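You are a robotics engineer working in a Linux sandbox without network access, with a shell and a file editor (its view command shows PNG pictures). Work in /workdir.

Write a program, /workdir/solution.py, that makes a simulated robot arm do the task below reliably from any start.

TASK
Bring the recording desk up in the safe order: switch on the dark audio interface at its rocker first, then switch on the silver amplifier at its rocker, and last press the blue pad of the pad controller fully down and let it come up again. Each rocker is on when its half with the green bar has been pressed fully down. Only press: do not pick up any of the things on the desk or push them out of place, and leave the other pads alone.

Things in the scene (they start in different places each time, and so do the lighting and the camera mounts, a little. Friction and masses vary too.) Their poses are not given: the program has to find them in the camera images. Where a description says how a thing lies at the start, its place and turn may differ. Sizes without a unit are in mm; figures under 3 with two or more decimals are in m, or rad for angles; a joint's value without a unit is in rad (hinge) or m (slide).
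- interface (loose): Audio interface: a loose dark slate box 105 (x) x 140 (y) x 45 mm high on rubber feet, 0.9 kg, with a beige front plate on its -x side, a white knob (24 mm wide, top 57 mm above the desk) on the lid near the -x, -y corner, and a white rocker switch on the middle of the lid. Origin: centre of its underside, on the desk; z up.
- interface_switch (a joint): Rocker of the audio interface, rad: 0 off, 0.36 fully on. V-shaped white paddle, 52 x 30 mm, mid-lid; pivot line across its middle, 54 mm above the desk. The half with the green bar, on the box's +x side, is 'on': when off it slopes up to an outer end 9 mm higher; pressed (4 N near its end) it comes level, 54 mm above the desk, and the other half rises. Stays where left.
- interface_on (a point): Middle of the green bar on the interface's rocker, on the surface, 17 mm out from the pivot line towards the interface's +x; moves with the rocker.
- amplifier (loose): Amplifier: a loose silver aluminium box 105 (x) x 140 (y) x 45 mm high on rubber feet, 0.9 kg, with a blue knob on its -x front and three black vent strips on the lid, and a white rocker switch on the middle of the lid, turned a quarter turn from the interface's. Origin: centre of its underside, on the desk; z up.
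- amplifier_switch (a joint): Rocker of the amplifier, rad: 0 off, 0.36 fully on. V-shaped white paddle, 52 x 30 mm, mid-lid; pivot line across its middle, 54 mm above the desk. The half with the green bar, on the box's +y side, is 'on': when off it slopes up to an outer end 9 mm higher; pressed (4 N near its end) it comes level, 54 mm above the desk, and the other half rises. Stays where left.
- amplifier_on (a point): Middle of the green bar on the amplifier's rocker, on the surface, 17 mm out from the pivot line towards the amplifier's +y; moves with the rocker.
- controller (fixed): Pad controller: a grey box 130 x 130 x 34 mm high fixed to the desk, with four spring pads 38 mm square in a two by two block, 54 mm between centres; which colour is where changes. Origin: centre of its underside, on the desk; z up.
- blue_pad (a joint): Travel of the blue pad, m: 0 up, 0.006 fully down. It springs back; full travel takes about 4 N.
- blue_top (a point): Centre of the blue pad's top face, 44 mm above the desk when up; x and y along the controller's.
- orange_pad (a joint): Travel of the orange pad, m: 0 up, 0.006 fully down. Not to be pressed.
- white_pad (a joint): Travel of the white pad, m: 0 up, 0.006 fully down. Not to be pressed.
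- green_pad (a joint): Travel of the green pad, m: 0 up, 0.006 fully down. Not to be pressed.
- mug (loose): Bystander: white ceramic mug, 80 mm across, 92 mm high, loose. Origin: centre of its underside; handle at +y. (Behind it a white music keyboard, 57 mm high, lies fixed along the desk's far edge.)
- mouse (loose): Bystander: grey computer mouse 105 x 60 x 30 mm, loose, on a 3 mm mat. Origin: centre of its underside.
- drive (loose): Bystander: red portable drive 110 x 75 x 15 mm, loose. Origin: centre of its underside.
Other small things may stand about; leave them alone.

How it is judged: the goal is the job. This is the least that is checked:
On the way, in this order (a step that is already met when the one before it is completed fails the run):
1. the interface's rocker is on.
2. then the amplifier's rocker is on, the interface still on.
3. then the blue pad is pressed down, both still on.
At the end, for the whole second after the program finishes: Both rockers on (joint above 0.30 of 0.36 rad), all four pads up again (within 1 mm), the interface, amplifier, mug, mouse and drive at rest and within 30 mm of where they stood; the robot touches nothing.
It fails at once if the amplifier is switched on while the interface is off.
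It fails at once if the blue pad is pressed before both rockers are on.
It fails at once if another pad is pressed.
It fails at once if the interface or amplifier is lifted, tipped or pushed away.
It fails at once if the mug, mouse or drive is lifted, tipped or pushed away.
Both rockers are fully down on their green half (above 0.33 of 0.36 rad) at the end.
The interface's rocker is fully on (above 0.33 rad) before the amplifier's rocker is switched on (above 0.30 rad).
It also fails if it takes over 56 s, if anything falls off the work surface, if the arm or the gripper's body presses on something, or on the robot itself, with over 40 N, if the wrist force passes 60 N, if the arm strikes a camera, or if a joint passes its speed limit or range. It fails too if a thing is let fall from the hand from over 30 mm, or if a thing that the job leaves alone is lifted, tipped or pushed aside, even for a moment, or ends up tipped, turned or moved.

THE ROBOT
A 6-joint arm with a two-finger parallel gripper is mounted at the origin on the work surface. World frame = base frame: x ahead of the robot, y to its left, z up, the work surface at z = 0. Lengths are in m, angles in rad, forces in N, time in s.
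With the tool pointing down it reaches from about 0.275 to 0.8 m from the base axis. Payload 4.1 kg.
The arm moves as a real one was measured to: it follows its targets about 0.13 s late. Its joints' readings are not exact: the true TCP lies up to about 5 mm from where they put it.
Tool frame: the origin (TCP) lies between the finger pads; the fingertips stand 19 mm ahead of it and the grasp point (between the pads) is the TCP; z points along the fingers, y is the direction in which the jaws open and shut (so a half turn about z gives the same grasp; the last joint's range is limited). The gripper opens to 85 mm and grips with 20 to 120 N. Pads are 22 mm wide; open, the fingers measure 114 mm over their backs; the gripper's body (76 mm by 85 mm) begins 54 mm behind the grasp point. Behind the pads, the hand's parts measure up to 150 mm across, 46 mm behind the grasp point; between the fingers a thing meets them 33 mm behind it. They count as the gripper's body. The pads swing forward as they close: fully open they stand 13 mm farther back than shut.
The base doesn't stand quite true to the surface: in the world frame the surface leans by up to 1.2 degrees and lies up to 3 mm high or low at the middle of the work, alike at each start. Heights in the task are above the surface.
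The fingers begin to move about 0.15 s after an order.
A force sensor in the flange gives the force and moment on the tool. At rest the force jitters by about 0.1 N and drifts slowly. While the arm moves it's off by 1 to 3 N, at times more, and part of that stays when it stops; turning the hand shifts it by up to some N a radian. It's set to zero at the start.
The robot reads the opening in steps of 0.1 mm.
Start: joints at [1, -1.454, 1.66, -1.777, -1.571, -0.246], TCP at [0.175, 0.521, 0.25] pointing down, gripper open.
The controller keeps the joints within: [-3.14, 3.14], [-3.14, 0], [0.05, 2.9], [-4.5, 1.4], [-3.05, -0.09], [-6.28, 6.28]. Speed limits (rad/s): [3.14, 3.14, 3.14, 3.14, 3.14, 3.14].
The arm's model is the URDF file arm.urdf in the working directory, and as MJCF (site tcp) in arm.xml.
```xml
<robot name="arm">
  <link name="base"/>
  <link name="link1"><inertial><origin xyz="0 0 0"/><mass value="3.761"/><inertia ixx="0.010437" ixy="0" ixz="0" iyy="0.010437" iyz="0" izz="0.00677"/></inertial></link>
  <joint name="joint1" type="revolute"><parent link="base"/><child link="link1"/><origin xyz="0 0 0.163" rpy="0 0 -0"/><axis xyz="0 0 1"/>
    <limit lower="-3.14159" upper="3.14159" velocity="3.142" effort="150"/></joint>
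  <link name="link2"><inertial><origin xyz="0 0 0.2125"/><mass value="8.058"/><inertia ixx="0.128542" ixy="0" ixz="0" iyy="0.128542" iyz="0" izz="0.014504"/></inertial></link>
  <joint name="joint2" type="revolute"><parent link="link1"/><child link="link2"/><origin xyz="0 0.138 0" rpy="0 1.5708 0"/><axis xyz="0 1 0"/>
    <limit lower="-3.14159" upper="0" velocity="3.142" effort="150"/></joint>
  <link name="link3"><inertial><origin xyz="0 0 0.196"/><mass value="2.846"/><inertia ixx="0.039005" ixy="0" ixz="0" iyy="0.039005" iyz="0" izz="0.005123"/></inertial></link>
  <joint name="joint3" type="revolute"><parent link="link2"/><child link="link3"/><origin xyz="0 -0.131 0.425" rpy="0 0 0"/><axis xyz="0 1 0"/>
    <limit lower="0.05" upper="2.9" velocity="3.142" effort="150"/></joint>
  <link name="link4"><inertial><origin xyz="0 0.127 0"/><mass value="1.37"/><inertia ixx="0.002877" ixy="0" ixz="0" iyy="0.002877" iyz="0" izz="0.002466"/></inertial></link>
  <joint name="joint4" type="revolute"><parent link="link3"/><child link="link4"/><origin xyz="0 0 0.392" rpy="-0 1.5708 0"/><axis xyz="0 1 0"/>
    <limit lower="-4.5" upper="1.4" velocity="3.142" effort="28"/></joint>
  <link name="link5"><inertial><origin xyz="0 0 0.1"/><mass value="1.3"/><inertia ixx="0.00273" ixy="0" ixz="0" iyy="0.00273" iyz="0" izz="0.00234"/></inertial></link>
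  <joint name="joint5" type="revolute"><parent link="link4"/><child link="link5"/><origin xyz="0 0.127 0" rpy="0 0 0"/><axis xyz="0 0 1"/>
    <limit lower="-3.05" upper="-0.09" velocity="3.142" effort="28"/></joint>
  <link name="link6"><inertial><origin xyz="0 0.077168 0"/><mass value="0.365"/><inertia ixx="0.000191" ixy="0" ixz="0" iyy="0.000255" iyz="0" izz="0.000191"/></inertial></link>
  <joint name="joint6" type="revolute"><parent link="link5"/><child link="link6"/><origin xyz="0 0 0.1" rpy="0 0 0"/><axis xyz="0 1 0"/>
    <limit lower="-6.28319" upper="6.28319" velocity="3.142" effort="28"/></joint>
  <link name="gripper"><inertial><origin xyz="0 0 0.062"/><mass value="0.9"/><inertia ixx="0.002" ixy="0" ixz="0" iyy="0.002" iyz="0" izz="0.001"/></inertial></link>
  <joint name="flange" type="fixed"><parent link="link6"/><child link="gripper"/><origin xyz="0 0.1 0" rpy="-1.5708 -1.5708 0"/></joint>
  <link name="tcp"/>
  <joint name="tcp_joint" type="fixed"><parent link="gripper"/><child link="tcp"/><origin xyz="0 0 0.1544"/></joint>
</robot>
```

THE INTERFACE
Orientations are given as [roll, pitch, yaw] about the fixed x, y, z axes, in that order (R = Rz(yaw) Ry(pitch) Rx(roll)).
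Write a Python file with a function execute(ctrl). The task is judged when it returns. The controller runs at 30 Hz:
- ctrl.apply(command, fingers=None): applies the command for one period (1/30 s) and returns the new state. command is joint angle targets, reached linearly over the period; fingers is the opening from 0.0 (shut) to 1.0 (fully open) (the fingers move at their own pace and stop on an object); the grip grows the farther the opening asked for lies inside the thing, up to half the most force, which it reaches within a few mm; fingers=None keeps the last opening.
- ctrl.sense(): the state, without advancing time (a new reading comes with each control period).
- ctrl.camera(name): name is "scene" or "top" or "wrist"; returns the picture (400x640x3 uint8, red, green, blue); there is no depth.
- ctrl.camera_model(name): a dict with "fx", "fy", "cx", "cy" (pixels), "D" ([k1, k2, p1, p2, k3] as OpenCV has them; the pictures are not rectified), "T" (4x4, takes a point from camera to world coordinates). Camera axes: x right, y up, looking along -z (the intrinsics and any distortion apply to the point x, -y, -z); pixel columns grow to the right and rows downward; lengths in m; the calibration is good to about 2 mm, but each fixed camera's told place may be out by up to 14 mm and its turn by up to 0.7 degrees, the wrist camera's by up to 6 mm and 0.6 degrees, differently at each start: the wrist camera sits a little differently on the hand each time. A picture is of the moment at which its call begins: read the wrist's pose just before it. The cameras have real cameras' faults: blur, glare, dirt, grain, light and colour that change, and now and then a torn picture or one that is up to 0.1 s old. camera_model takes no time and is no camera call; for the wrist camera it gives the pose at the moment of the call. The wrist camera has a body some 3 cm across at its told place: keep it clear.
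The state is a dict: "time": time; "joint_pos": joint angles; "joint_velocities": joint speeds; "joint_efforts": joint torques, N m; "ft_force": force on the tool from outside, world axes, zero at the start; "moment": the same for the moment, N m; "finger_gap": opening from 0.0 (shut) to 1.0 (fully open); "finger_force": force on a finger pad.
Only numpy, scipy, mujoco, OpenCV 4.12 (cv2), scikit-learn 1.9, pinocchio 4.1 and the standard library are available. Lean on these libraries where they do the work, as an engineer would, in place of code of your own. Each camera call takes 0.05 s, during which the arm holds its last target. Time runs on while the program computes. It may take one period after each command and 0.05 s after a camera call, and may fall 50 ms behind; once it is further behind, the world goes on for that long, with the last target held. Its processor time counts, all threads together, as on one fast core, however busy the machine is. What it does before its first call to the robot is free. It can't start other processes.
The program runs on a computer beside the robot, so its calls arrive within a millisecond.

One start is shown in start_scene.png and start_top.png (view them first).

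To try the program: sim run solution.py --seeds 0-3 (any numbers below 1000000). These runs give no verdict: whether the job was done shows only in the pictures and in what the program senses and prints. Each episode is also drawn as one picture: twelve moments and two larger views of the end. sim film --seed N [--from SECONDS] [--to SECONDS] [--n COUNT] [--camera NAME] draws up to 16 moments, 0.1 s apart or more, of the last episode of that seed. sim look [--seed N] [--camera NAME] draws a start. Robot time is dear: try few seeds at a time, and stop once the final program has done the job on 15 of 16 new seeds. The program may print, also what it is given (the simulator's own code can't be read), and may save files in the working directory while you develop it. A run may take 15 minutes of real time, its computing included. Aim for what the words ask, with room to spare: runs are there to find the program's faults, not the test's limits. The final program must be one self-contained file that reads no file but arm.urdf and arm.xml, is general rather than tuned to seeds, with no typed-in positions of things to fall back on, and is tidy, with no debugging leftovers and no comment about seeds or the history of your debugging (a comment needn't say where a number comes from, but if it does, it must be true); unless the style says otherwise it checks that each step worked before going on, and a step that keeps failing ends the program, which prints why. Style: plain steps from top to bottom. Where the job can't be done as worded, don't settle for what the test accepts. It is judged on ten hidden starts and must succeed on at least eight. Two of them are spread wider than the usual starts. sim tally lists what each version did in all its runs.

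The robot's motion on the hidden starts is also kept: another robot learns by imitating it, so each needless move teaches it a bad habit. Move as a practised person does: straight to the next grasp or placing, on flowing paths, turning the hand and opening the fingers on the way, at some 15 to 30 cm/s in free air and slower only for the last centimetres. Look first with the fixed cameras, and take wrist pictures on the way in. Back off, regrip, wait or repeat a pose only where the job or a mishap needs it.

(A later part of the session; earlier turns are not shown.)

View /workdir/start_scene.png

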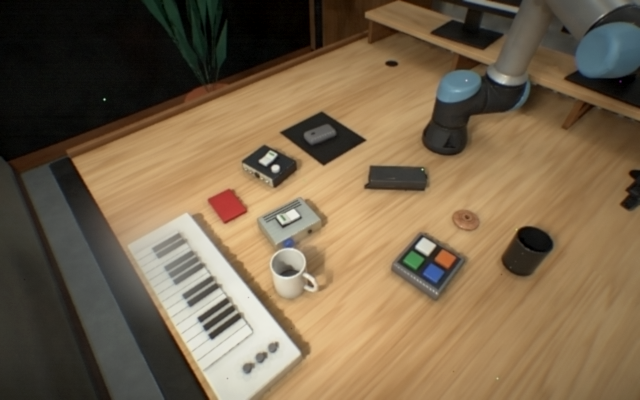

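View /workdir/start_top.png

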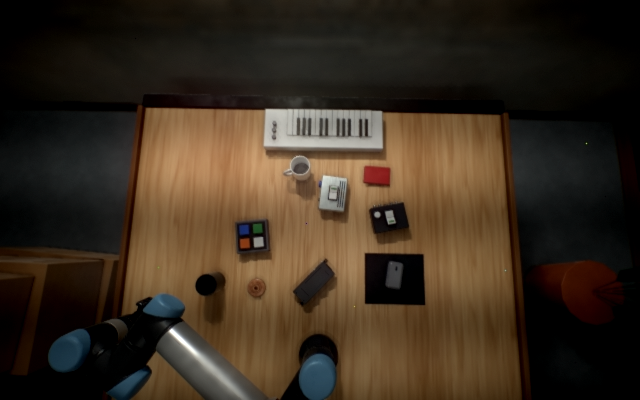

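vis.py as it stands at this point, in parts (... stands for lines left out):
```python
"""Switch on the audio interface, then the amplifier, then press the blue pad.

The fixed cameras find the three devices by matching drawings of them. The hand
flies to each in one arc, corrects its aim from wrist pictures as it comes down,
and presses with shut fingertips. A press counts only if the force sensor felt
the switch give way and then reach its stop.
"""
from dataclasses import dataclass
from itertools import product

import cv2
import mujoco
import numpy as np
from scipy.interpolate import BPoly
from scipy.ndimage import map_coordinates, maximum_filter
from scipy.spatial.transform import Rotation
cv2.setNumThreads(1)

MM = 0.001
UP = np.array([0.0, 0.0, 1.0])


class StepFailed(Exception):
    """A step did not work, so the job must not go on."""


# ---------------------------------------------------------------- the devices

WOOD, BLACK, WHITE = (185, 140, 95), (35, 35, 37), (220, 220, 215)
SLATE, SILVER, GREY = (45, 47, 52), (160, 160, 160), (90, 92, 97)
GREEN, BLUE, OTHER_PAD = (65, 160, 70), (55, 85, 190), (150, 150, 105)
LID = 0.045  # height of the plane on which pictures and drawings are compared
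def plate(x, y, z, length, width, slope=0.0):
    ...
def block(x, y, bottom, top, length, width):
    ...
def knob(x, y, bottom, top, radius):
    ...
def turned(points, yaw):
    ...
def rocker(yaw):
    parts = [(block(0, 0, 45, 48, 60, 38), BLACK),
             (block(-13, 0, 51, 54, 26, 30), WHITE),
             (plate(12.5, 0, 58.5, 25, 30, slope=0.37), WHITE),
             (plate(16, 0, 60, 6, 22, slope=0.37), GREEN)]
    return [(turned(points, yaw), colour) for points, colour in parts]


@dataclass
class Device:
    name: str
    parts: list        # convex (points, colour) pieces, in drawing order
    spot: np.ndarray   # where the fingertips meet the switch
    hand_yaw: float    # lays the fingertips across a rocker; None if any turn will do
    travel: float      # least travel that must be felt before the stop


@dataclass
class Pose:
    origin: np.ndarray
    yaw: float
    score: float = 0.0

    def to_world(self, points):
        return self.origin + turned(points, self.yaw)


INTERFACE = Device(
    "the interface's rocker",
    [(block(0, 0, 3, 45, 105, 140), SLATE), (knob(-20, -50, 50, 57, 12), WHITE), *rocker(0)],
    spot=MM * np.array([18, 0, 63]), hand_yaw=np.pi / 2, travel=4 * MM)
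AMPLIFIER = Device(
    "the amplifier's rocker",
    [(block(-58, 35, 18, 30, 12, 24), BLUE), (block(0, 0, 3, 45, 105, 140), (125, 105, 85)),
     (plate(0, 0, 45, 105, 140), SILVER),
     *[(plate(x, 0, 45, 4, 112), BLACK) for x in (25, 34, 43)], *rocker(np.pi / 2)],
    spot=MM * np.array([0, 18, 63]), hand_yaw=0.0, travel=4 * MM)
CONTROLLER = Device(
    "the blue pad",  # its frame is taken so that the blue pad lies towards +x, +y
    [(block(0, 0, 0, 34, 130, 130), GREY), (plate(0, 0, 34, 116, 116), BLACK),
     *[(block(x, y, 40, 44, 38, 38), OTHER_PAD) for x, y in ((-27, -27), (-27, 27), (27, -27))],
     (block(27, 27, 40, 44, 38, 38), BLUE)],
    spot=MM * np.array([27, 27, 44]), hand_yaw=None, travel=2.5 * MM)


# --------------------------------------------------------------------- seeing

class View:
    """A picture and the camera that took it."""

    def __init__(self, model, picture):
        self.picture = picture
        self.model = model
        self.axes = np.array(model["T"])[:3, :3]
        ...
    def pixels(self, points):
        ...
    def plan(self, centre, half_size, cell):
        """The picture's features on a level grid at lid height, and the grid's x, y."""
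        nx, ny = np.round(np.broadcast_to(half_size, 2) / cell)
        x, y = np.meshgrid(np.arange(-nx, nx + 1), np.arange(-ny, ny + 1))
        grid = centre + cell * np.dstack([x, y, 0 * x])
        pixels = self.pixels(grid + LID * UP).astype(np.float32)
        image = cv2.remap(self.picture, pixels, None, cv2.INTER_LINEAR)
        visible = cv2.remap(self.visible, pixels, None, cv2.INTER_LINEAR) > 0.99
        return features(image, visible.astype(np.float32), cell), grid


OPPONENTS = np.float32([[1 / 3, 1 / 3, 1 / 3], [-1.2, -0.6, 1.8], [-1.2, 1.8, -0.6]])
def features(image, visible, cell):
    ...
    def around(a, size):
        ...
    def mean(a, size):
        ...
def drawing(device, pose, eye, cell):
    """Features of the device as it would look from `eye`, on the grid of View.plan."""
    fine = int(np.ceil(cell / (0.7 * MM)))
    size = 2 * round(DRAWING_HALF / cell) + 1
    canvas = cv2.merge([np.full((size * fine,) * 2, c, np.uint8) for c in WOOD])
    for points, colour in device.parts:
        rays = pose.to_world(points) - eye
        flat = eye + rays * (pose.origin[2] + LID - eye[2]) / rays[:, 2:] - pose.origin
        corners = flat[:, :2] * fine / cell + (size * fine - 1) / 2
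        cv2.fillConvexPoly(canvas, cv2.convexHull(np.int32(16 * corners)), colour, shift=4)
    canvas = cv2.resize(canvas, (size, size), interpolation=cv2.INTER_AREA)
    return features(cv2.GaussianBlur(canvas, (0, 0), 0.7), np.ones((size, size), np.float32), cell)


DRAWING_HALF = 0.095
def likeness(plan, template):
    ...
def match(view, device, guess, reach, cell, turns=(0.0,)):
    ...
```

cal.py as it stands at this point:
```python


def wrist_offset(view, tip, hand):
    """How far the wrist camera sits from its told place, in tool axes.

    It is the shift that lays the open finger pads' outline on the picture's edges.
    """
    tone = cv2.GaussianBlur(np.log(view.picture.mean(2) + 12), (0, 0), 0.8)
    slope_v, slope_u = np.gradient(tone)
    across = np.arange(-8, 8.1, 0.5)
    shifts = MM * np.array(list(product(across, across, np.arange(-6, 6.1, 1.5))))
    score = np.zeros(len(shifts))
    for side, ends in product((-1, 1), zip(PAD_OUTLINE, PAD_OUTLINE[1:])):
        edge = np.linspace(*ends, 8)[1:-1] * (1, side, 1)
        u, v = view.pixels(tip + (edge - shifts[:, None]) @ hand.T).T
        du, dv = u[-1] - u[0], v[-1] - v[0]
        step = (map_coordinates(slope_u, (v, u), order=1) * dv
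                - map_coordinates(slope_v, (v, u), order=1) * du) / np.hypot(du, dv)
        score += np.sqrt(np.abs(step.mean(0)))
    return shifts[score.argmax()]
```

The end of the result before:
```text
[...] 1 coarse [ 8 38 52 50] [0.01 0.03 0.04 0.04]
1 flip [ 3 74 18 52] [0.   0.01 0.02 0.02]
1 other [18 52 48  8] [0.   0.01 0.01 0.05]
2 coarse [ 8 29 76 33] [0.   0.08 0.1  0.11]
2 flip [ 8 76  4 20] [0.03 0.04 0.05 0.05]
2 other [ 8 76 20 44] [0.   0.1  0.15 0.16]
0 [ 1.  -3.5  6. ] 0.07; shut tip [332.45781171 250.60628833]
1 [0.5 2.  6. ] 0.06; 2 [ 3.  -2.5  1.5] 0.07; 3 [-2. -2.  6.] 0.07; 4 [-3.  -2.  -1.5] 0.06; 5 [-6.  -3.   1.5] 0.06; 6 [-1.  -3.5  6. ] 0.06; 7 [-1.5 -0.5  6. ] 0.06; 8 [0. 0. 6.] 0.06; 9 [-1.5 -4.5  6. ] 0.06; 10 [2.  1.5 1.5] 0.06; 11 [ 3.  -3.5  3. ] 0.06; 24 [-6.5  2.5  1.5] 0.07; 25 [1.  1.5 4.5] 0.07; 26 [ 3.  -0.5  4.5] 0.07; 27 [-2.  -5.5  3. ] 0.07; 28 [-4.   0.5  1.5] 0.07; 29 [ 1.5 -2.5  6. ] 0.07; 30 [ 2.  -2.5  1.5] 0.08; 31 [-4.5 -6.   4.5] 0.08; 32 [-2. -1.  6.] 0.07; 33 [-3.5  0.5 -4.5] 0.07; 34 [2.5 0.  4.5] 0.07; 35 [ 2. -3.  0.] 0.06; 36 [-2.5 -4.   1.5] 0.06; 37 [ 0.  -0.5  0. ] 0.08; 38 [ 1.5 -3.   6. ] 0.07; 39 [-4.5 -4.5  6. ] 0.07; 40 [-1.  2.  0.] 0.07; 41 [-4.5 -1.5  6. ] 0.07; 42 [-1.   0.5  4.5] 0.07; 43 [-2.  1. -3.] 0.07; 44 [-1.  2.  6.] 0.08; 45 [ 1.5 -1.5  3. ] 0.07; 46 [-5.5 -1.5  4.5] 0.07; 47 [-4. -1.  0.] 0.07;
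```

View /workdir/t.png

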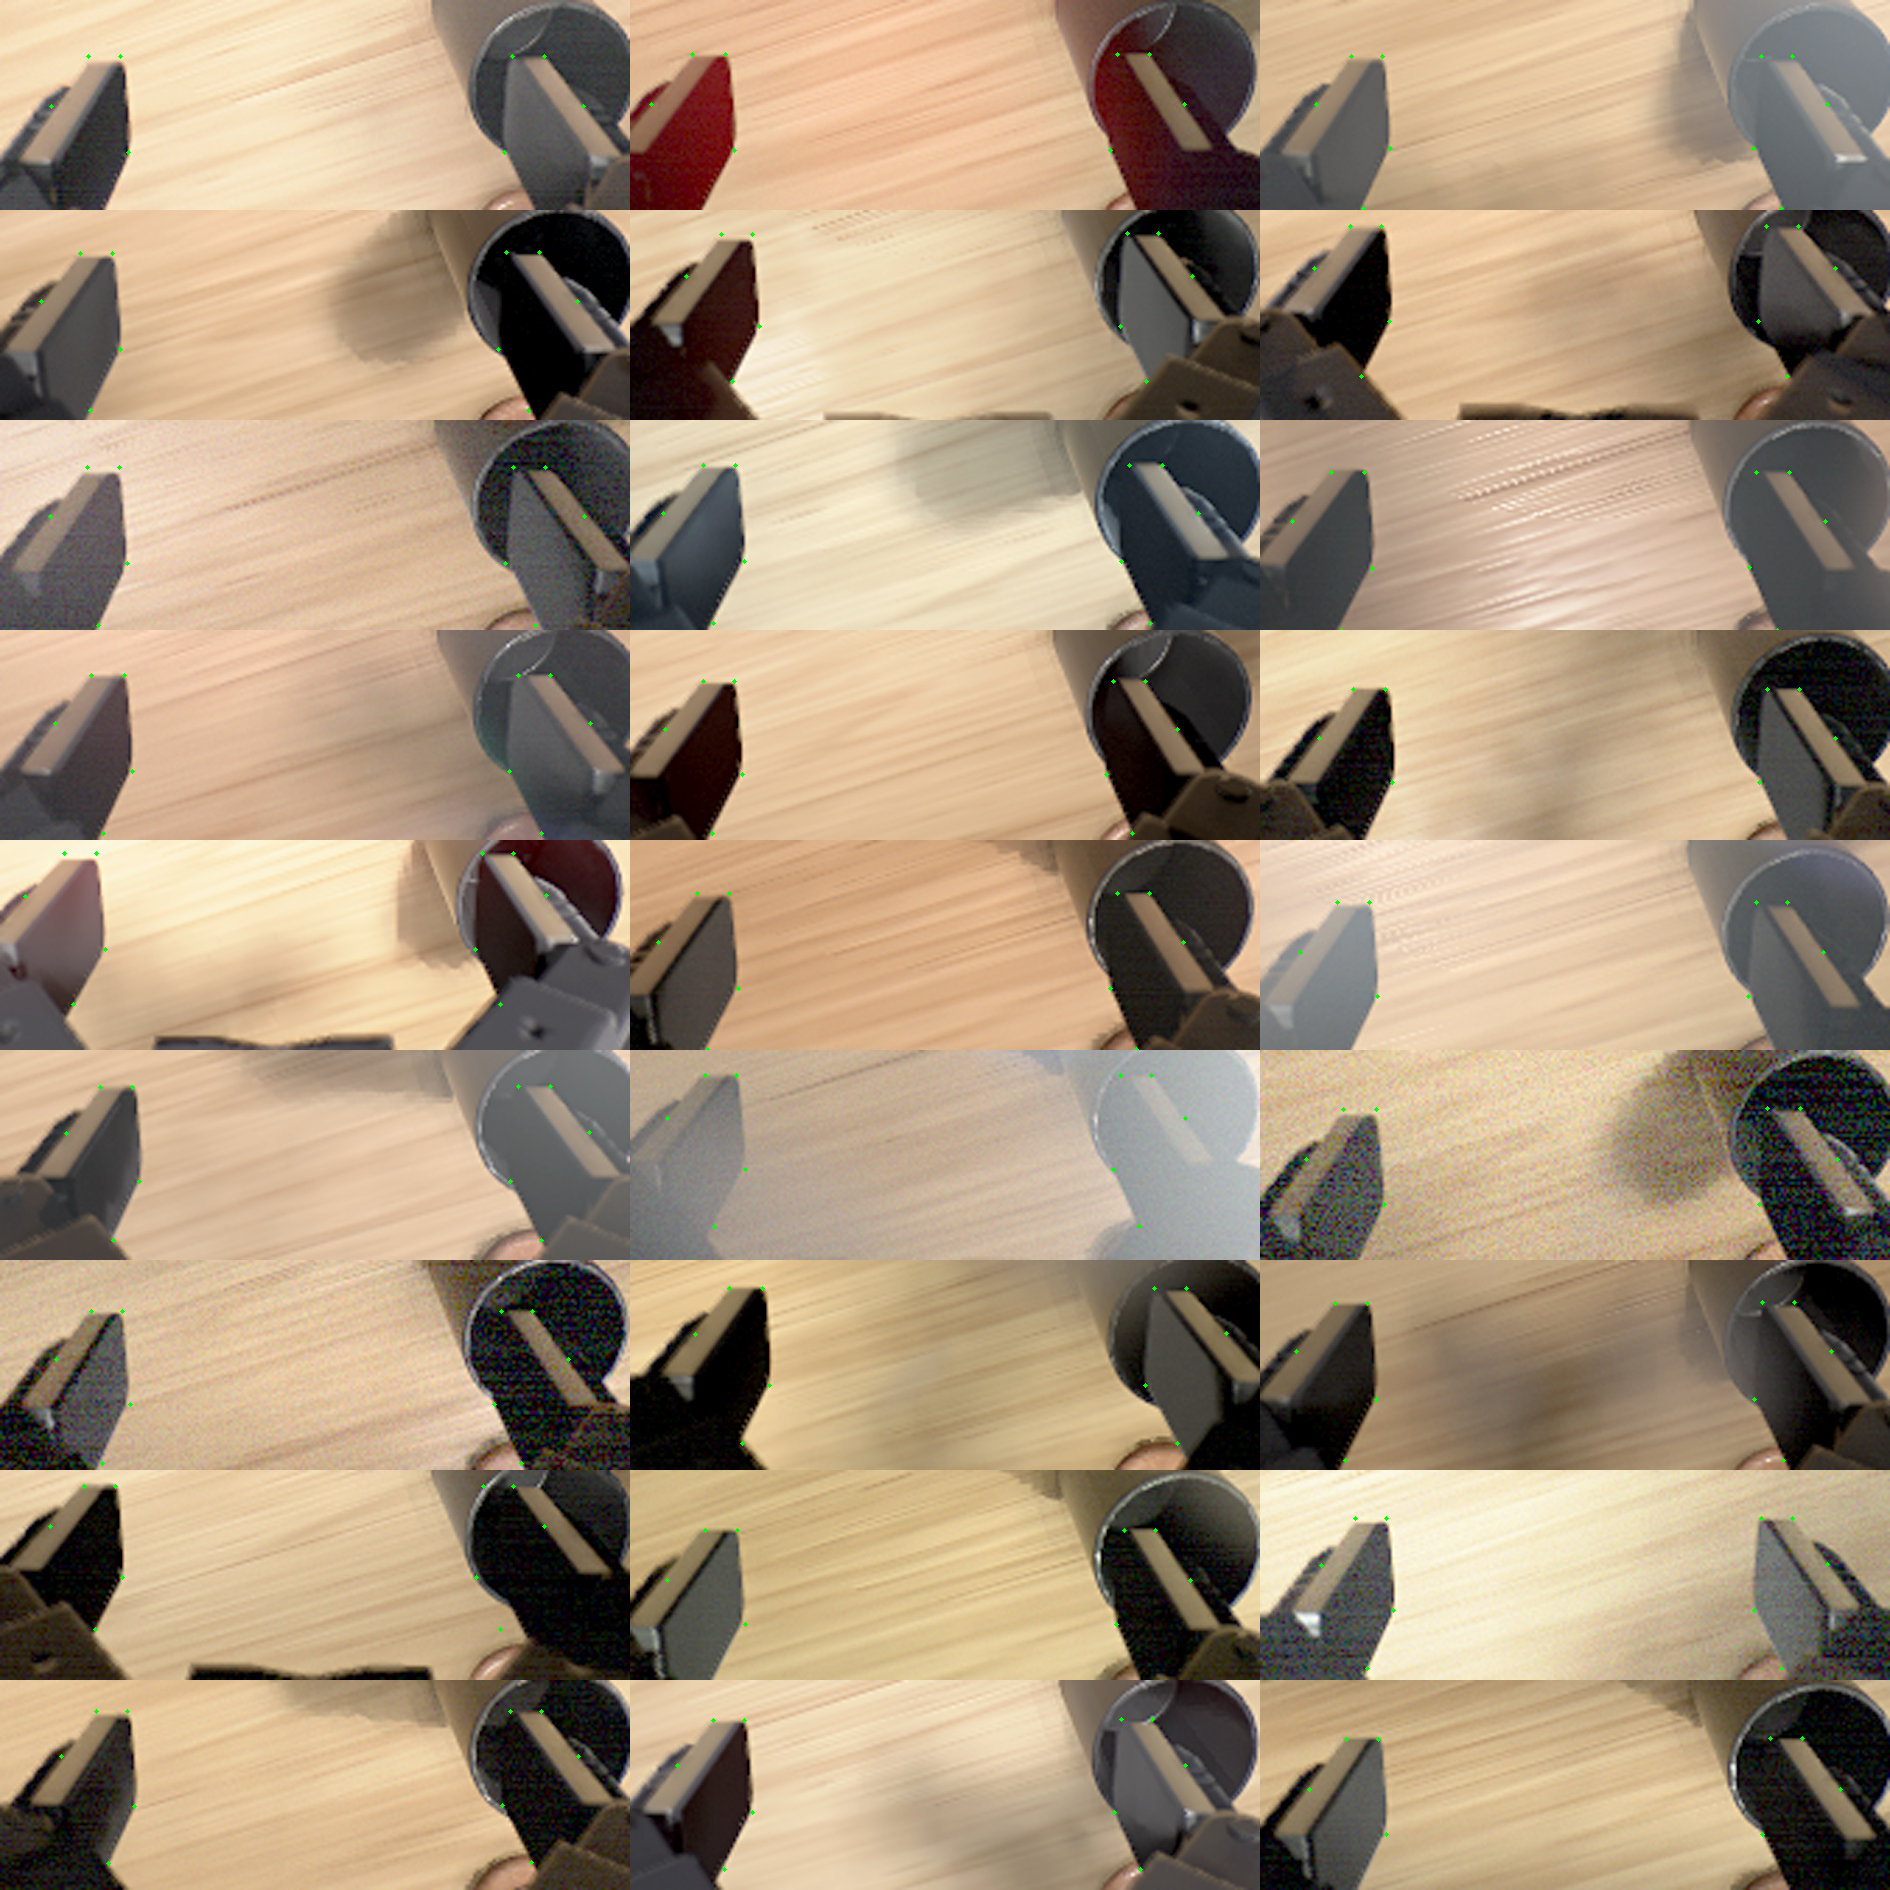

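```bash
cd /workdir; cat > solution.py <<'E'
"""Switch on the audio interface, then the amplifier, then press the blue pad.

The fixed cameras find the three devices by matching drawings of them. The hand
flies to each in one arc, corrects its aim from wrist pictures as it comes down,
and presses with shut fingertips. A press counts only if the force sensor felt
the switch give way and then reach its stop.
"""
from dataclasses import dataclass
from itertools import product

import cv2
import mujoco
import numpy as np
from scipy.interpolate import CubicHermiteSpline
from scipy.ndimage import map_coordinates, maximum_filter
from scipy.spatial.transform import Rotation

cv2.setNumThreads(1)

MM = 0.001
UP = np.array([0.0, 0.0, 1.0])
PERIOD = 1 / 30
CAMERA_TIME = 0.05
FINGERTIP = 0.019        # ahead of the TCP, fingers shut
ATTEMPTS = 3

SEARCH_CENTRE, SEARCH_HALF = np.array([0.48, 0.0]), (0.42, 0.72)  # the arm's reach
LID = 0.045              # height of the plane where pictures and drawings are compared
DRAWING_HALF = 0.095     # half the side of a drawing
LEAST_LIKENESS = 0.3

TRAVEL_HEIGHT = 0.16     # of the fingertips: well over the mug
HOVER = 0.018            # above the switch, where the slow approach begins
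TRAVEL_SPEED, APPROACH_SPEED, PRESS_SPEED = 0.28, 0.022, 0.010
TURN_SPEED = 1.4
EASE_TIME, RISE_TIME, FALL_TIME = 0.6, 0.75, 0.9
TOUCH_FORCE, STOP_FORCE = 1.5, 10.0


class StepFailed(Exception):
    """A step did not work, so the job must not go on."""


# ---------------------------------------------------------------- the devices

WOOD, BLACK, WHITE = (185, 140, 95), (35, 35, 37), (220, 220, 215)
SLATE, GREY = (45, 47, 52), (90, 92, 97)
SILVER, MIRRORED_WOOD = (160, 160, 160), (125, 105, 85)
GREEN, BLUE, OTHER_PAD = (65, 160, 70), (55, 85, 190), (150, 150, 105)


def turned(points, yaw):
    c, s = np.cos(yaw), np.sin(yaw)
    return points @ np.array([[c, s, 0], [-s, c, 0], [0, 0, 1]])


def plate(x, y, z, length, width, slope=0.0):
    """Corners of a rectangle, given in mm, that rises by `slope` along x."""
    return MM * np.array([(x + i * length / 2, y + j * width / 2, z + slope * i * length / 2)
                          for i, j in product((-1, 1), repeat=2)])


def block(x, y, bottom, top, length, width):
    return np.vstack([plate(x, y, z, length, width) for z in (bottom, top)])


def knob(x, y, bottom, top, radius):
    return MM * np.array([(x + radius * np.cos(a), y + radius * np.sin(a), z)
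                          for a in np.arange(12) * np.pi / 6 for z in (bottom, top)])


def rocker(yaw):
    """Bezel, level half, raised half and green bar of a rocker that is off."""
    parts = [(block(0, 0, 45, 48, 60, 38), BLACK),
             (block(-13, 0, 51, 54, 26, 30), WHITE),
             (plate(12.5, 0, 58.5, 25, 30, slope=0.37), WHITE),
             (plate(16, 0, 60, 6, 22, slope=0.37), GREEN)]
    return [(turned(points, yaw), colour) for points, colour in parts]


@dataclass
class Device:
    switch: str
    parts: list               # convex (points, colour) pieces, in drawing order
    spot: np.ndarray          # where the fingertips meet the switch
    hand_yaw: "float | None"  # lays the fingertips along the green bar; None: any will do


@dataclass
class Pose:
    xy: np.ndarray
    yaw: float
    z: float = 0.0
    score: float = 0.0

    def to_world(self, points):
        return np.append(self.xy, self.z) + turned(points, self.yaw)


INTERFACE = Device(
    "the interface's rocker",
    [(block(0, 0, 3, 45, 105, 140), SLATE), (knob(-20, -50, 50, 57, 12), WHITE), *rocker(0)],
    spot=MM * np.array([18, 0, 63]), hand_yaw=np.pi / 2)
AMPLIFIER = Device(
    "the amplifier's rocker",
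    [(block(-58, 35, 18, 30, 12, 24), BLUE), (block(0, 0, 3, 45, 105, 140), MIRRORED_WOOD),
     (plate(0, 0, 45, 105, 140), SILVER),
     *[(plate(x, 0, 45, 4, 112), BLACK) for x in (25, 34, 43)], *rocker(np.pi / 2)],
    spot=MM * np.array([0, 18, 63]), hand_yaw=0.0)
# The controller is square, so its frame is chosen to put the blue pad towards +x, +y.
CONTROLLER = Device(
    "the blue pad",
    [(block(0, 0, 0, 34, 130, 130), GREY), (plate(0, 0, 34, 116, 116), BLACK),
     *[(block(x, y, 40, 44, 38, 38), OTHER_PAD) for x, y in ((-27, -27), (-27, 27), (27, -27))],
     (block(27, 27, 40, 44, 38, 38), BLUE)],
    spot=MM * np.array([27, 27, 44]), hand_yaw=None)


# --------------------------------------------------------------------- seeing

# Brightness, blueness and greenness from red, green and blue.
OPPONENTS = np.float32([[1 / 3, 1 / 3, 1 / 3], [-1.2, -0.6, 1.8], [-1.2, 1.8, -0.6]])
QUARTER_TURNS = np.arange(4) * np.pi / 2
# Outline of one open finger pad, in tool axes from the shut fingertips.
PAD_OUTLINE = MM * np.array([(10.3, 49.3, -33), (10.3, 49.3, -13), (10.3, 43, -13),
                             (-11, 42.7, -13), (-11, 42.7, -33)])
# Right half of what the shut hand hides in a wrist picture, in pixels from its tip.
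HAND_OUTLINE = np.array([(13, -2), (25, 5), (32, 22), (65, 22), (240, 110), (240, 250)])


class View:
    """A picture and the camera that took it."""

    def __init__(self, model, picture):
        self.model = model
        self.picture = picture
        self.axes = np.array(model["T"])[:3, :3]
        self.eye = np.array(model["T"])[:3, 3]
        self.visible = np.ones(picture.shape[:2], np.float32)

    def pixels(self, points):
        m = self.model
        local = (points - self.eye) @ self.axes
        x, y = -local[..., 0] / local[..., 2], local[..., 1] / local[..., 2]
        k1, k2, p1, p2, k3 = m["D"]
        r2 = x * x + y * y
        radial = 1 + r2 * (k1 + r2 * (k2 + r2 * k3))
        u = x * radial + 2 * p1 * x * y + p2 * (r2 + 2 * x * x)
        v = y * radial + 2 * p2 * x * y + p1 * (r2 + 2 * y * y)
        return np.stack([m["fx"] * u + m["cx"], m["fy"] * v + m["cy"]], -1)

    def plan(self, centre, half_size, cell):
        """The picture's features on a level grid at lid height, and the grid's x, y."""
        nx, ny = np.round(np.broadcast_to(half_size, 2) / cell)
        grid = centre + cell * np.dstack(np.meshgrid(np.arange(-nx, nx + 1), np.arange(-ny, ny + 1)))
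        pixels = self.pixels(np.insert(grid, 2, LID, axis=2)).astype(np.float32)
        pixels_per_cell = cell * self.model["fx"] / np.linalg.norm(self.eye - (*centre, LID))
        smooth = cv2.GaussianBlur(self.picture, (0, 0), 0.35 * pixels_per_cell)
        image = cv2.remap(smooth, pixels, None, cv2.INTER_LINEAR, borderMode=cv2.BORDER_REPLICATE)
        visible = cv2.remap(self.visible, pixels, None, cv2.INTER_NEAREST)
        return features(image, visible, cell), grid


def still_view(ctrl, name):
    """The median of three pictures, which is free of tears and has less grain."""
    a, b, c = (ctrl.camera(name) for _ in range(3))
    return View(ctrl.camera_model(name), np.clip(c, np.minimum(a, b), np.maximum(a, b)))


def features(image, visible, cell):
    """Local colour contrast, scaled so that it depends little on the light."""
    def around(a, size):
        k = 2 * round(size / cell / 2) + 1
        return cv2.blur(cv2.blur(a, (k, k)), (k, k)).reshape(*visible.shape, -1)

    image = image.astype(np.float32)
    tone = cv2.transform(np.log(image + 0.3 * image.mean() + 2), OPPONENTS) * visible[..., None]
    detail = (tone - around(tone, 0.024) / (around(visible, 0.024) + 1e-4)) * visible[..., None]
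    energy = cv2.transform(detail * detail, np.ones((1, 3)))
    return detail / np.sqrt(around(energy, 0.030) + 0.07 ** 2)


def drawing(device, pose, eye, cell):
    """Features of the device as it would look from `eye`, on the grid of View.plan."""
    fine = int(np.ceil(cell / (0.7 * MM)))
    size = 2 * round(DRAWING_HALF / cell) + 1
    canvas = cv2.merge([np.full((size * fine,) * 2, c, np.uint8) for c in WOOD])
    for points, colour in device.parts:
        rays = pose.to_world(points) - eye
        flat = eye + rays * (LID - eye[2]) / rays[:, 2:]
        corners = (flat[:, :2] - pose.xy) * fine / cell + (size * fine - 1) / 2
        cv2.fillConvexPoly(canvas, cv2.convexHull(np.int32(16 * corners)), colour, shift=4)
    canvas = cv2.resize(canvas, (size, size), interpolation=cv2.INTER_AREA)
    return features(cv2.GaussianBlur(canvas, (0, 0), 0.7), np.ones((size, size), np.float32), cell)


def match(view, device, guess, reach, cell, turns=(0.0,), heights=(0.0,)):
    """Distinct poses within `reach` of the guess that look like the device, best first."""
    plan, grid = view.plan(guess.xy, np.add(reach, DRAWING_HALF), cell)
    trials = [Pose(guess.xy, guess.yaw + turn, z) for turn, z in product(turns, heights)]
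    scores = np.array([cv2.matchTemplate(plan, drawing(device, trial, view.eye, cell),
                                         cv2.TM_CCORR_NORMED) for trial in trials])
    best, edge = scores.max(0), round(DRAWING_HALF / cell)
    peaks = np.argwhere(best == maximum_filter(best, edge))
    poses = []
    for row, col in peaks[np.argsort(-best[tuple(peaks.T)])[:4]]:
        trial = trials[scores[:, row, col].argmax()]
        poses.append(Pose(grid[row + edge, col + edge], trial.yaw, trial.z, best[row, col]))
    return poses


def match_together(views, device, guesses, reach):
    """The guess that the views support best between them, moved to where they see it."""
    poses = []
    for guess in guesses:
        seen = [match(view, device, guess, reach, 3 * MM)[0] for view in views]
        scores = np.clip([pose.score for pose in seen], 0.01, None)
        xy = np.average([pose.xy for pose in seen], axis=0, weights=scores ** 2)
        poses.append(Pose(xy, guess.yaw, score=scores.mean()))
    return max(poses, key=lambda pose: pose.score)


def find_devices(ctrl, devices):
    """The top camera proposes places; it and the scene camera decide among them."""
    for _ in range(ATTEMPTS):
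        views = [still_view(ctrl, name) for name in ("top", "scene")]
        poses = []
        for device in devices:
            guesses = match(views[0], device, Pose(SEARCH_CENTRE, 0.0),
                            np.subtract(SEARCH_HALF, DRAWING_HALF), 6 * MM,
                            turns=np.radians(np.arange(0, 360, 15)))
            pose = match_together(views, device, guesses, 0.045)
            for turns in (np.radians([-8, -4, 0, 4, 8]), QUARTER_TURNS):
                guesses = [Pose(pose.xy, pose.yaw + turn) for turn in turns]
                pose = match_together(views, device, guesses, 0.033)
            poses.append(pose)
        missing = [d.switch for d, pose in zip(devices, poses) if pose.score < LEAST_LIKENESS]
        if not missing:
            return poses
    raise StepFailed("the fixed cameras cannot find " + " or ".join(missing))


def wrist_camera_shift(arm):
    """How far the wrist camera sits from its told place, in tool axes.

    It is the shift that lays the open finger pads' outline on the picture's edges.
    """
    view = still_view(arm.ctrl, "wrist")
    tip, axes = arm.measured()
    slope_v, slope_u = np.gradient(cv2.GaussianBlur(np.log(view.picture.mean(2) + 12), (0, 0), 0.8))
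    across, along = np.linspace(-8, 8, 25), np.linspace(-7.5, 7.5, 11)
    shifts = MM * np.array(list(product(across, across, along)))
    score = np.zeros(len(shifts))
    for side, ends in product((-1, 1), zip(PAD_OUTLINE, PAD_OUTLINE[1:])):
        edge = np.linspace(*ends, 8)[1:-1] * (1, side, 1)
        u, v = view.pixels(tip + (edge - shifts[:, None]) @ axes.T).T
        du, dv = u[-1] - u[0], v[-1] - v[0]
        step = (map_coordinates(slope_u, (v, u), order=1) * dv
                - map_coordinates(slope_v, (v, u), order=1) * du) / np.hypot(du, dv)
        score += np.sqrt(np.abs(step.mean(0)))
    return shifts[score.argmax()]


def wrist_view(arm, camera_shift):
    """A wrist picture with the camera's place corrected and the shut hand masked out."""
    tip, axes = arm.measured()
    view = View(arm.ctrl.camera_model("wrist"), arm.ctrl.camera("wrist"))
    view.eye = view.eye + axes @ camera_shift
    near_edge = view.pixels(tip + 11 * MM * axes[:, 0])
    outline = near_edge + np.vstack([HAND_OUTLINE, HAND_OUTLINE[::-1] * (-1, 1)])
    cv2.fillPoly(view.visible, [np.int32(outline)], 0)
    return view


def match_close_up(view, device, guess):
    """The device's pose to about a millimetre, from a wrist view."""
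    pose = match(view, device, guess, 0.045, 3 * MM, turns=QUARTER_TURNS)[0]
    pose = match(view, device, pose, 0.006, 2 * MM, turns=np.radians([-2.5, 0, 2.5]))[0]
    return match(view, device, pose, 0.009, 1.5 * MM, heights=MM * np.arange(-12, 13, 6))[0]


# --------------------------------------------------------------------- moving

class Arm:
    """Moves the shut fingertips, with the tool pointing down."""

    def __init__(self, ctrl):
        self.model = mujoco.MjModel.from_xml_path("arm.xml")
        self.data = mujoco.MjData(self.model)
        self.ctrl = ctrl
        self.joints = np.array(ctrl.sense()["joint_pos"], float)
        self.tip, axes = self.forward(self.joints)
        self.yaw = np.arctan2(axes[1, 0], axes[0, 0])

    def forward(self, joints):
        self.data.qpos[:] = joints
        mujoco.mj_kinematics(self.model, self.data)
        mujoco.mj_comPos(self.model, self.data)
        axes = self.data.site("tcp").xmat.reshape(3, 3).copy()
        return self.data.site("tcp").xpos + FINGERTIP * axes[:, 2], axes

    def measured(self):
        """Fingertip position and tool axes from the joint readings."""
        return self.forward(self.ctrl.sense()["joint_pos"])

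    def go(self, tip, yaw):
        """Command this pose for one period and return the new state."""
        wanted = Rotation.from_euler("xyz", [np.pi, 0, yaw]).as_matrix()
        jacobian = np.zeros((6, 6))
        for _ in range(3):
            at, axes = self.forward(self.joints)
            mujoco.mj_jac(self.model, self.data, jacobian[:3], jacobian[3:], at,
                          self.model.body("gripper").id)
            error = np.append(tip - at, Rotation.from_matrix(wanted @ axes.T).as_rotvec())
            step = np.linalg.solve(jacobian.T @ jacobian + 1e-4 * np.eye(6), jacobian.T @ error)
            self.joints = np.clip(self.joints + step, *self.model.jnt_range.T)
        self.tip, self.yaw = tip, yaw
        return self.ctrl.apply(self.joints, fingers=0.0)


def progress(t, duration):
    """Goes from 0 to 1: eases in, keeps a steady pace, eases out."""
    ease = min(EASE_TIME, duration / 2)

    def run_up(s):
        within = np.clip(s, 0, ease)
        return (within - ease / np.pi * np.sin(np.pi * within / ease)) / 2 + max(s - ease, 0)

    return (run_up(t) - run_up(t - duration + ease)) / (duration - ease)


def plan_arc(arm, device, pose):
    """One arc up, across and down to just above the switch, which it nears slowly.

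    Returns the path, time -> (tip, yaw), the time it is over the switch, and its end.
    """
    start, start_yaw, spot = arm.tip, arm.yaw, pose.to_world(device.spot)
    yaw = start_yaw + np.arctan2(spot[1], spot[0]) - np.arctan2(start[1], start[0])
    wrist_turn = 0.0
    if device.hand_yaw is not None:
        wrist_turn = (pose.yaw + device.hand_yaw - yaw + np.pi / 2) % np.pi - np.pi / 2
    crossing = EASE_TIME + max(np.linalg.norm((spot - start)[:2]) / TRAVEL_SPEED,
                               abs(wrist_turn) / TURN_SPEED, 0.4)
    set_off, climb = (0.2, RISE_TIME) if start[2] < TRAVEL_HEIGHT else (0.0, crossing)
    overhead = set_off + crossing
    fall_times = overhead - FALL_TIME / 2, overhead + FALL_TIME / 2
    fall = CubicHermiteSpline(fall_times, (0, TRAVEL_HEIGHT - device.spot[2] - HOVER),
                              (0, APPROACH_SPEED))

    def path(t):
        share = progress(t - set_off, crossing)
        tip = start + share * (spot - start)
        tip[2] = (start[2] + progress(t, climb) * (TRAVEL_HEIGHT - start[2])
                  - fall(np.clip(t, *fall_times)))
        return tip, start_yaw + share * (yaw + wrist_turn - start_yaw)

    return path, overhead, fall_times[1]


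def fly_to(arm, device, pose, camera_shift):
    """Fly the arc, steering by wrist pictures until two agree. Returns the pose seen."""
    path, overhead, end = plan_arc(arm, device, pose)
    planned = pose.to_world(device.spot)[:2]
    sightings, confirmed = [], False
    miss, eased, correction = np.zeros((3, 2))
    t, next_picture = 0.0, overhead - 0.15
    while t < end or not confirmed or np.linalg.norm(miss - correction) > MM:
        if t > end + 3.0:
            raise StepFailed(f"the wrist camera cannot make out {device.switch}")
        t += PERIOD
        eased += 0.35 * np.clip(miss - eased, -0.015, 0.015)
        correction += 0.35 * (eased - correction)
        looking = t >= next_picture and not confirmed
        # The target is held during a picture, so it is set a little ahead to keep the pace.
        tip, yaw = path(t + CAMERA_TIME / 2 if looking else t)
        arm.go(tip + (*correction, 0), yaw)
        if looking:
            seen = match_close_up(wrist_view(arm, camera_shift), device, pose)
            t, next_picture = t + CAMERA_TIME, t + 0.18
            if seen.score >= LEAST_LIKENESS:
                pose, miss = seen, seen.to_world(device.spot)[:2] - planned
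                confirmed = any(np.linalg.norm(miss - other) < 3 * MM for other in sightings)
                sightings.append(miss)
    return pose


def press(arm, device):
    """Push straight down to a firm stop. True if the switch gave way before it."""
    heights, forces, push = [], [], 0.0
    while push < STOP_FORCE:
        if arm.tip[2] < device.spot[2] - 0.028:
            return False
        speed = PRESS_SPEED if push > TOUCH_FORCE else APPROACH_SPEED
        forces.append(arm.go(arm.tip - speed * PERIOD * UP, arm.yaw)["ft_force"][2])
        heights.append(arm.measured()[0][2])
        push = forces[-1] - np.median(forces[:8])

    # The arm trails its target: take that lead back, or the force would go on rising.
    for _ in range(4):
        arm.go(np.append(arm.tip[:2], heights[-1] - 0.6 * MM), arm.yaw)

    above_stop, forces = np.array(heights) - heights[-1], np.array(forces)
    giving = forces[(above_stop > 1 * MM) & (above_stop < 5 * MM)]
    free = forces[(above_stop > 9 * MM) & (above_stop < 15 * MM)]
    return len(giving) > 0 and len(free) > 0 and np.median(giving) - np.median(free) > TOUCH_FORCE


def operate(arm, device, pose, camera_shift):
    """Fly to the switch and press it fully down. Returns the device's pose as last seen."""
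    for _ in range(ATTEMPTS):
        pose = fly_to(arm, device, pose, camera_shift)
        if press(arm, device):
            print(f"Pressed {device.switch} fully down.")
            return pose
        print(f"Did not feel {device.switch} give way and stop.")
    raise StepFailed(f"{device.switch} did not go down in {ATTEMPTS} presses")


def lift_off(arm):
    start = arm.tip
    for t in np.arange(PERIOD, RISE_TIME + 0.15, PERIOD):
        arm.go(start + 0.08 * progress(t, RISE_TIME) * UP, arm.yaw)


# -------------------------------------------------------------------- the job

def execute(ctrl):
    arm = Arm(ctrl)
    devices = (INTERFACE, AMPLIFIER, CONTROLLER)  # in the safe order
    try:
        # 1. Find the devices, and the wrist camera's true place on the hand.
        poses = find_devices(ctrl, devices)
        camera_shift = wrist_camera_shift(arm)

        # 2. Press each switch. The fixed cameras err alike for all three devices,
        #    so the error seen at one is allowed for on the way to the next.
        error = np.zeros(2)
        for device, pose in zip(devices, poses):
            seen = operate(arm, device, Pose(pose.xy + error, pose.yaw), camera_shift)
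            error = seen.xy - pose.xy
    except StepFailed as why:
        print(f"Stopped: {why}.")

    # 3. Let the pad come up and leave the hand clear of everything.
    if arm.tip[2] < TRAVEL_HEIGHT:
        lift_off(arm)
E
cat > hook.py <<'E'

import pickle as _pk, time as _tm
_ex=execute; _L={'log':[],'cu':[],'press':[]}
_m=match_close_up
def match_close_up(v,d,g):
    t=_tm.process_time();p=_m(v,d,g);_L['cu'].append((d.switch,v.model,v.picture,v.eye,v.visible>0,dict(vars(g)),dict(vars(p)),_tm.process_time()-t));return p
_f=find_devices
def find_devices(c,d):
    p=_f(c,d);_L['fixed']=[dict(vars(x)) for x in p];return p
_w=wrist_camera_shift
def wrist_camera_shift(a):
    _L['shift']=_w(a);return _L['shift']
_g=Arm.go
def _go(self,tip,yaw):
    s=_g(self,tip,yaw);_L['log'].append(np.r_[s['time'],tip,yaw,self.forward(s['joint_pos'])[0],s['ft_force']]);return s
Arm.go=_go
_p=press
def press(a,d):
    i=len(_L['log']);r=_p(a,d);_L['press'].append((i,len(_L['log']),r));return r
def execute(ctrl):
    _ex(ctrl);_L['end']=[(ctrl.camera_model(c),ctrl.camera(c)) for c in('scene','wrist')];_pk.dump(_L,open('data/r_%d.pkl'%(_tm.time()*1e3),'wb'));print('shift',(_L['shift']*1e3).round(1))
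E
cat > ana.py <<'E'
from solution import *
import pickle,sys,glob
np.set_printoptions(precision=1,suppress=True,linewidth=190)
DV={d.switch:d for d in(INTERFACE,AMPLIFIER,CONTROLLER)};rows=[]
for f in sorted(glob.glob('data/r_*.pkl'))[-int(sys.argv[1]):]:
    L=pickle.load(open(f,'rb'));A=np.array(L['log']);print(f,'shift',L['shift']*1e3,'t0 %.2f'%A[0,0],'fixed',[round(float(p['score']),2) for p in L['fixed']],'maxdt %.3f'%np.diff(A[:,0]).max());last={}
    for n,m,im,eye,vis,g,p,dt in L['cu']:
        d=DV[n];g=Pose(**g);p=Pose(**p);print('   ',n[4:9],'d',(p.to_world(d.spot)-g.to_world(d.spot))[:2]*1e3,'z %.0f dyaw %.1f sc %.2f cpu %.3f'%(p.z*1e3,np.degrees(p.yaw-g.yaw),p.score,dt))
        v=View(m,im);v.eye=eye;o=im.copy();cv2.drawContours(o,cv2.findContours(np.uint8(~vis),0,2)[0],-1,(255,255,0));o=cv2.resize(o[130:290,240:430],None,fx=1.6,fy=1.6,interpolation=2)
        cv2.drawMarker(o,tuple(np.int32((v.pixels(p.to_world(d.spot))-(239.5,129.5))*1.6)),(255,0,0),0,8);last[n]=o
    rows.append(np.hstack([last.get(n,np.zeros((256,304,3),'u1')) for n in DV]))
    for i,j,r in L['press']:
        z=A[i:j-4,7];F=A[i:j-4,10];b=np.median(F[:8]);a=z-z[-1];fr=F[(a>.009)&(a<.015)]
        print('    press',r,'stop %.1f travel %.1f give %.1f drift %.1f freemax %.1f peak %.1f hold %.1f dur %.2f'%(z[-1]*1e3,a[np.nonzero(F-np.median(fr)<1)[0][-1]]*1e3,np.median(F[(a>.001)&(a<.005)])-np.median(fr),np.median(fr)-b,abs(F[a>.01]-b).max(),A[i:j+3,10].max()-b,A[j-1,10]-b,A[j-1,0]-A[i,0]))
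if len(rows)%2:rows.append(rows[0]*0)
cv2.imwrite('t.png',np.vstack([np.hstack(rows[i:i+2]) for i in range(0,len(rows),2)])[...,::-1])
if len(sys.argv)>2:print((np.linalg.norm(np.diff(A[:,5:8],axis=0),axis=1)/np.diff(A[:,0])*100).round().astype(int))
E
cat solution.py hook.py > dev.py; sim run dev.py --seeds 0-3; python3 ana.py 4 v
```

View /workdir/t.png

```text
seed 0: ran (16.64 s, 0.62 s of it while the program computed)
  peaks (forces smoothed over 0.04 s; joint_speed as a share of its limit): {'wrist_N': 20.11, 'joint_speed': 0.23}
  printed:
    Pressed the interface's rocker fully down.
    Pressed the amplifier's rocker fully down.
    Pressed the blue pad fully down.
    shift [ 1.3 -4.   4.5]
seed 1: ran (16.45 s, 0.63 s of it while the program computed)
  peaks (forces smoothed over 0.04 s; joint_speed as a share of its limit): {'wrist_N': 20.75, 'joint_speed': 0.23}
  printed:
    Pressed the interface's rocker fully down.
    Pressed the amplifier's rocker fully down.
    Pressed the blue pad fully down.
    shift [0.7 2.  4.5]
seed 2: ran (15.06 s, 0.62 s of it while the program computed)
  peaks (forces smoothed over 0.04 s; joint_speed as a share of its limit): {'wrist_N': 21.93, 'joint_speed': 0.45}
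  printed:
    Pressed the interface's rocker fully down.
    Pressed the amplifier's rocker fully down.
    Pressed the blue pad fully down.
    shift [ 2.7 -2.7  1.5]
seed 3: ran (16.67 s, 0.62 s of it while the program computed)
  peaks (forces smoothed over 0.04 s; joint_speed as a share of its limit): {'wrist_N': 17.55, 'joint_speed': 0.23}
  printed:
    Pressed the interface's rocker fully down.
    Pressed the amplifier's rocker fully down.
    Pressed the blue pad fully down.
    shift [-2.7 -2.   6. ]
seed 0 drawn, picture: /workdir/pics/film_6_0.png
seed 1 drawn, picture: /workdir/pics/film_6_1.png
seed 2 drawn, picture: /workdir/pics/film_6_2.png
seed 3 drawn, picture: /workdir/pics/film_6_3.png
4 run
data/r_1799215011382.pkl shift [-2.7 -2.   6. ] t0 1.11 fixed [0.57, 0.57, 0.62] maxdt 0.083
    inter d [-0.3  5.2] z 0 dyaw -2.5 sc 0.65 cpu 0.040
    inter d [0. 0.] z 0 dyaw 0.0 sc 0.62 cpu 0.039
    ampli d [1.5 2. ] z -6 dyaw 0.0 sc 0.72 cpu 0.044
    ampli d [1. 0.] z -6 dyaw 0.0 sc 0.67 cpu 0.041
    blue  d [-1.3 -2.6] z -6 dyaw -2.5 sc 0.68 cpu 0.042
    blue  d [0. 0.] z -6 dyaw 0.0 sc 0.70 cpu 0.039
    press True stop 58.3 travel 10.0 give 3.4 drift -0.1 freemax 0.5 peak 17.5 hold 9.9 dur 1.63
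    press True stop 57.5 travel 8.6 give 3.9 drift 0.2 freemax 0.5 peak 13.8 hold 10.0 dur 1.57
    press True stop 45.0 travel 6.5 give 2.9 drift -0.1 freemax 0.7 peak 17.5 hold 12.0 dur 1.13
data/r_1799215012238.pkl shift [ 1.3 -4.   4.5] t0 1.11 fixed [0.64, 0.61, 0.65] maxdt 0.083
    inter d [0.5 1.5] z -6 dyaw 0.0 sc 0.64 cpu 0.048
    inter d [0.  1.5] z 0 dyaw 0.0 sc 0.62 cpu 0.040
    ampli d [ 0.7 -0.3] z -6 dyaw -2.5 sc 0.59 cpu 0.046
    ampli d [-1.   0.5] z -12 dyaw 0.0 sc 0.61 cpu 0.040
    blue  d [-1.5  0. ] z 0 dyaw 0.0 sc 0.42 cpu 0.038
    blue  d [-1.  0.] z 0 dyaw 0.0 sc 0.38 cpu 0.039
    press True stop 57.8 travel 9.1 give 3.4 drift 0.3 freemax 0.9 peak 15.3 hold 10.2 dur 1.63
    press True stop 57.9 travel 9.7 give 3.7 drift 0.0 freemax 0.7 peak 20.7 hold 13.1 dur 1.67
    press True stop 46.2 travel 6.8 give 3.1 drift 0.2 freemax 1.0 peak 15.0 hold 10.5 dur 1.13
data/r_1799215012428.pkl shift [0.7 2.  4.5] t0 1.12 fixed [0.63, 0.59, 0.68] maxdt 0.083
    inter d [  3.2 -11.9] z 0 dyaw -2.5 sc 0.61 cpu 0.042
    inter d [0. 0.] z 0 dyaw 0.0 sc 0.62 cpu 0.042
    ampli d [-1. -5.] z -6 dyaw 0.0 sc 0.75 cpu 0.043
    ampli d [0. 0.] z -6 dyaw 0.0 sc 0.71 cpu 0.040
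    blue  d [-1.3  9. ] z -6 dyaw -2.5 sc 0.69 cpu 0.044
    blue  d [ 0.  -1.5] z -6 dyaw 0.0 sc 0.68 cpu 0.036
    press True stop 57.5 travel 7.8 give 3.9 drift 0.1 freemax 0.7 peak 19.0 hold 12.7 dur 1.57
    press True stop 56.7 travel 9.4 give 3.9 drift 0.1 freemax 0.6 peak 16.3 hold 8.7 dur 1.73
    press True stop 42.3 travel 5.6 give 1.8 drift 0.1 freemax 0.6 peak 21.0 hold 16.7 dur 1.23
data/r_1799215012434.pkl shift [ 2.7 -2.7  1.5] t0 1.11 fixed [0.58, 0.6, 0.59] maxdt 0.083
    inter d [-6.  -7.5] z 6 dyaw 0.0 sc 0.63 cpu 0.042
    inter d [0.  0.5] z 6 dyaw 0.0 sc 0.57 cpu 0.038
    ampli d [-6.8 -7.6] z -12 dyaw 2.5 sc 0.66 cpu 0.048
    ampli d [2.3 6.1] z -6 dyaw -2.5 sc 0.65 cpu 0.043
    ampli d [1. 0.] z -6 dyaw 0.0 sc 0.66 cpu 0.040
    blue  d [ 4.1 -1.8] z -6 dyaw -2.5 sc 0.77 cpu 0.042
    blue  d [ 1.  -1.5] z -12 dyaw 0.0 sc 0.74 cpu 0.055
    press True stop 60.9 travel 8.9 give 3.3 drift 0.2 freemax 0.6 peak 16.7 hold 11.8 dur 1.47
    press True stop 56.2 travel 9.9 give 3.8 drift 0.1 freemax 1.0 peak 22.7 hold 16.7 dur 1.73
    press True stop 39.7 travel 6.7 give 2.5 drift 0.5 freemax 0.9 peak 18.7 hold 13.9 dur 1.37
[ 0  0  0  1  1  2  4  5  7  9 12 14 16 18 21 22 24 26 26 27 28 28 28 28 28 28 28 28 28 28 28 28 28 28 28 28 28 28 28 28 28 28 28 28 28 28 28 28 28 28 28 28 28 28 28 28 27 26 25 24 22 20 19
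 17 15 14 11 11 12 14 11 12 12 12 12 11 10  9  8  7  6  5  4  3  3  2  2  2  2  2  2  2  2  2  2  2  2  2  2  2  2  2  2  2  1  1  1  1  1  1  1  1  1  1  1  1  1  1  1  1  1  0  0  0  0  0
  0  0  0  1  3  5  8 11 14 17 20 23 24 25 26 25 25 24 23 23 23 23 24 25 26 27 27 28 28 28 28 28 28 28 28 28 28 28 28 27 27 26 25 23 21 20 18 16 15 13 10 11 13 14 11 12 12 12  9  9  9  8  7
  6  4  3  3  3  2  2  2  2  2  2  2  2  2  2  2  2  2  2  2  2  2  2  2  2  2  2  2  1  1  1  1  1  1  1  1  1  1  1  1  1  1  1  1  1  1  1  1  1  0  0  0  0  0  0  0  0  1  3  5  8 11 15
 18 21 24 25 26 27 26 26 24 23 23 23 23 24 25 26 27 27 28 28 27 27 26 25 24 22 21 19 17 16 15 15 12 14 15 17 14 14 15 15 14 13 12 11  9  8  6  5  3  3  3  2  2  2  2  2  2  2  2  2  2  2  2
  2  2  2  2  2  2  2  2  2  2  2  2  2  2  2  1  1  1  1  1  1  0  0  0  0  0  0  0  0  1  2  4  6  9 11 14 16 18 19 20 20 19 17 15 13 11  8  6  4  2  1]
```

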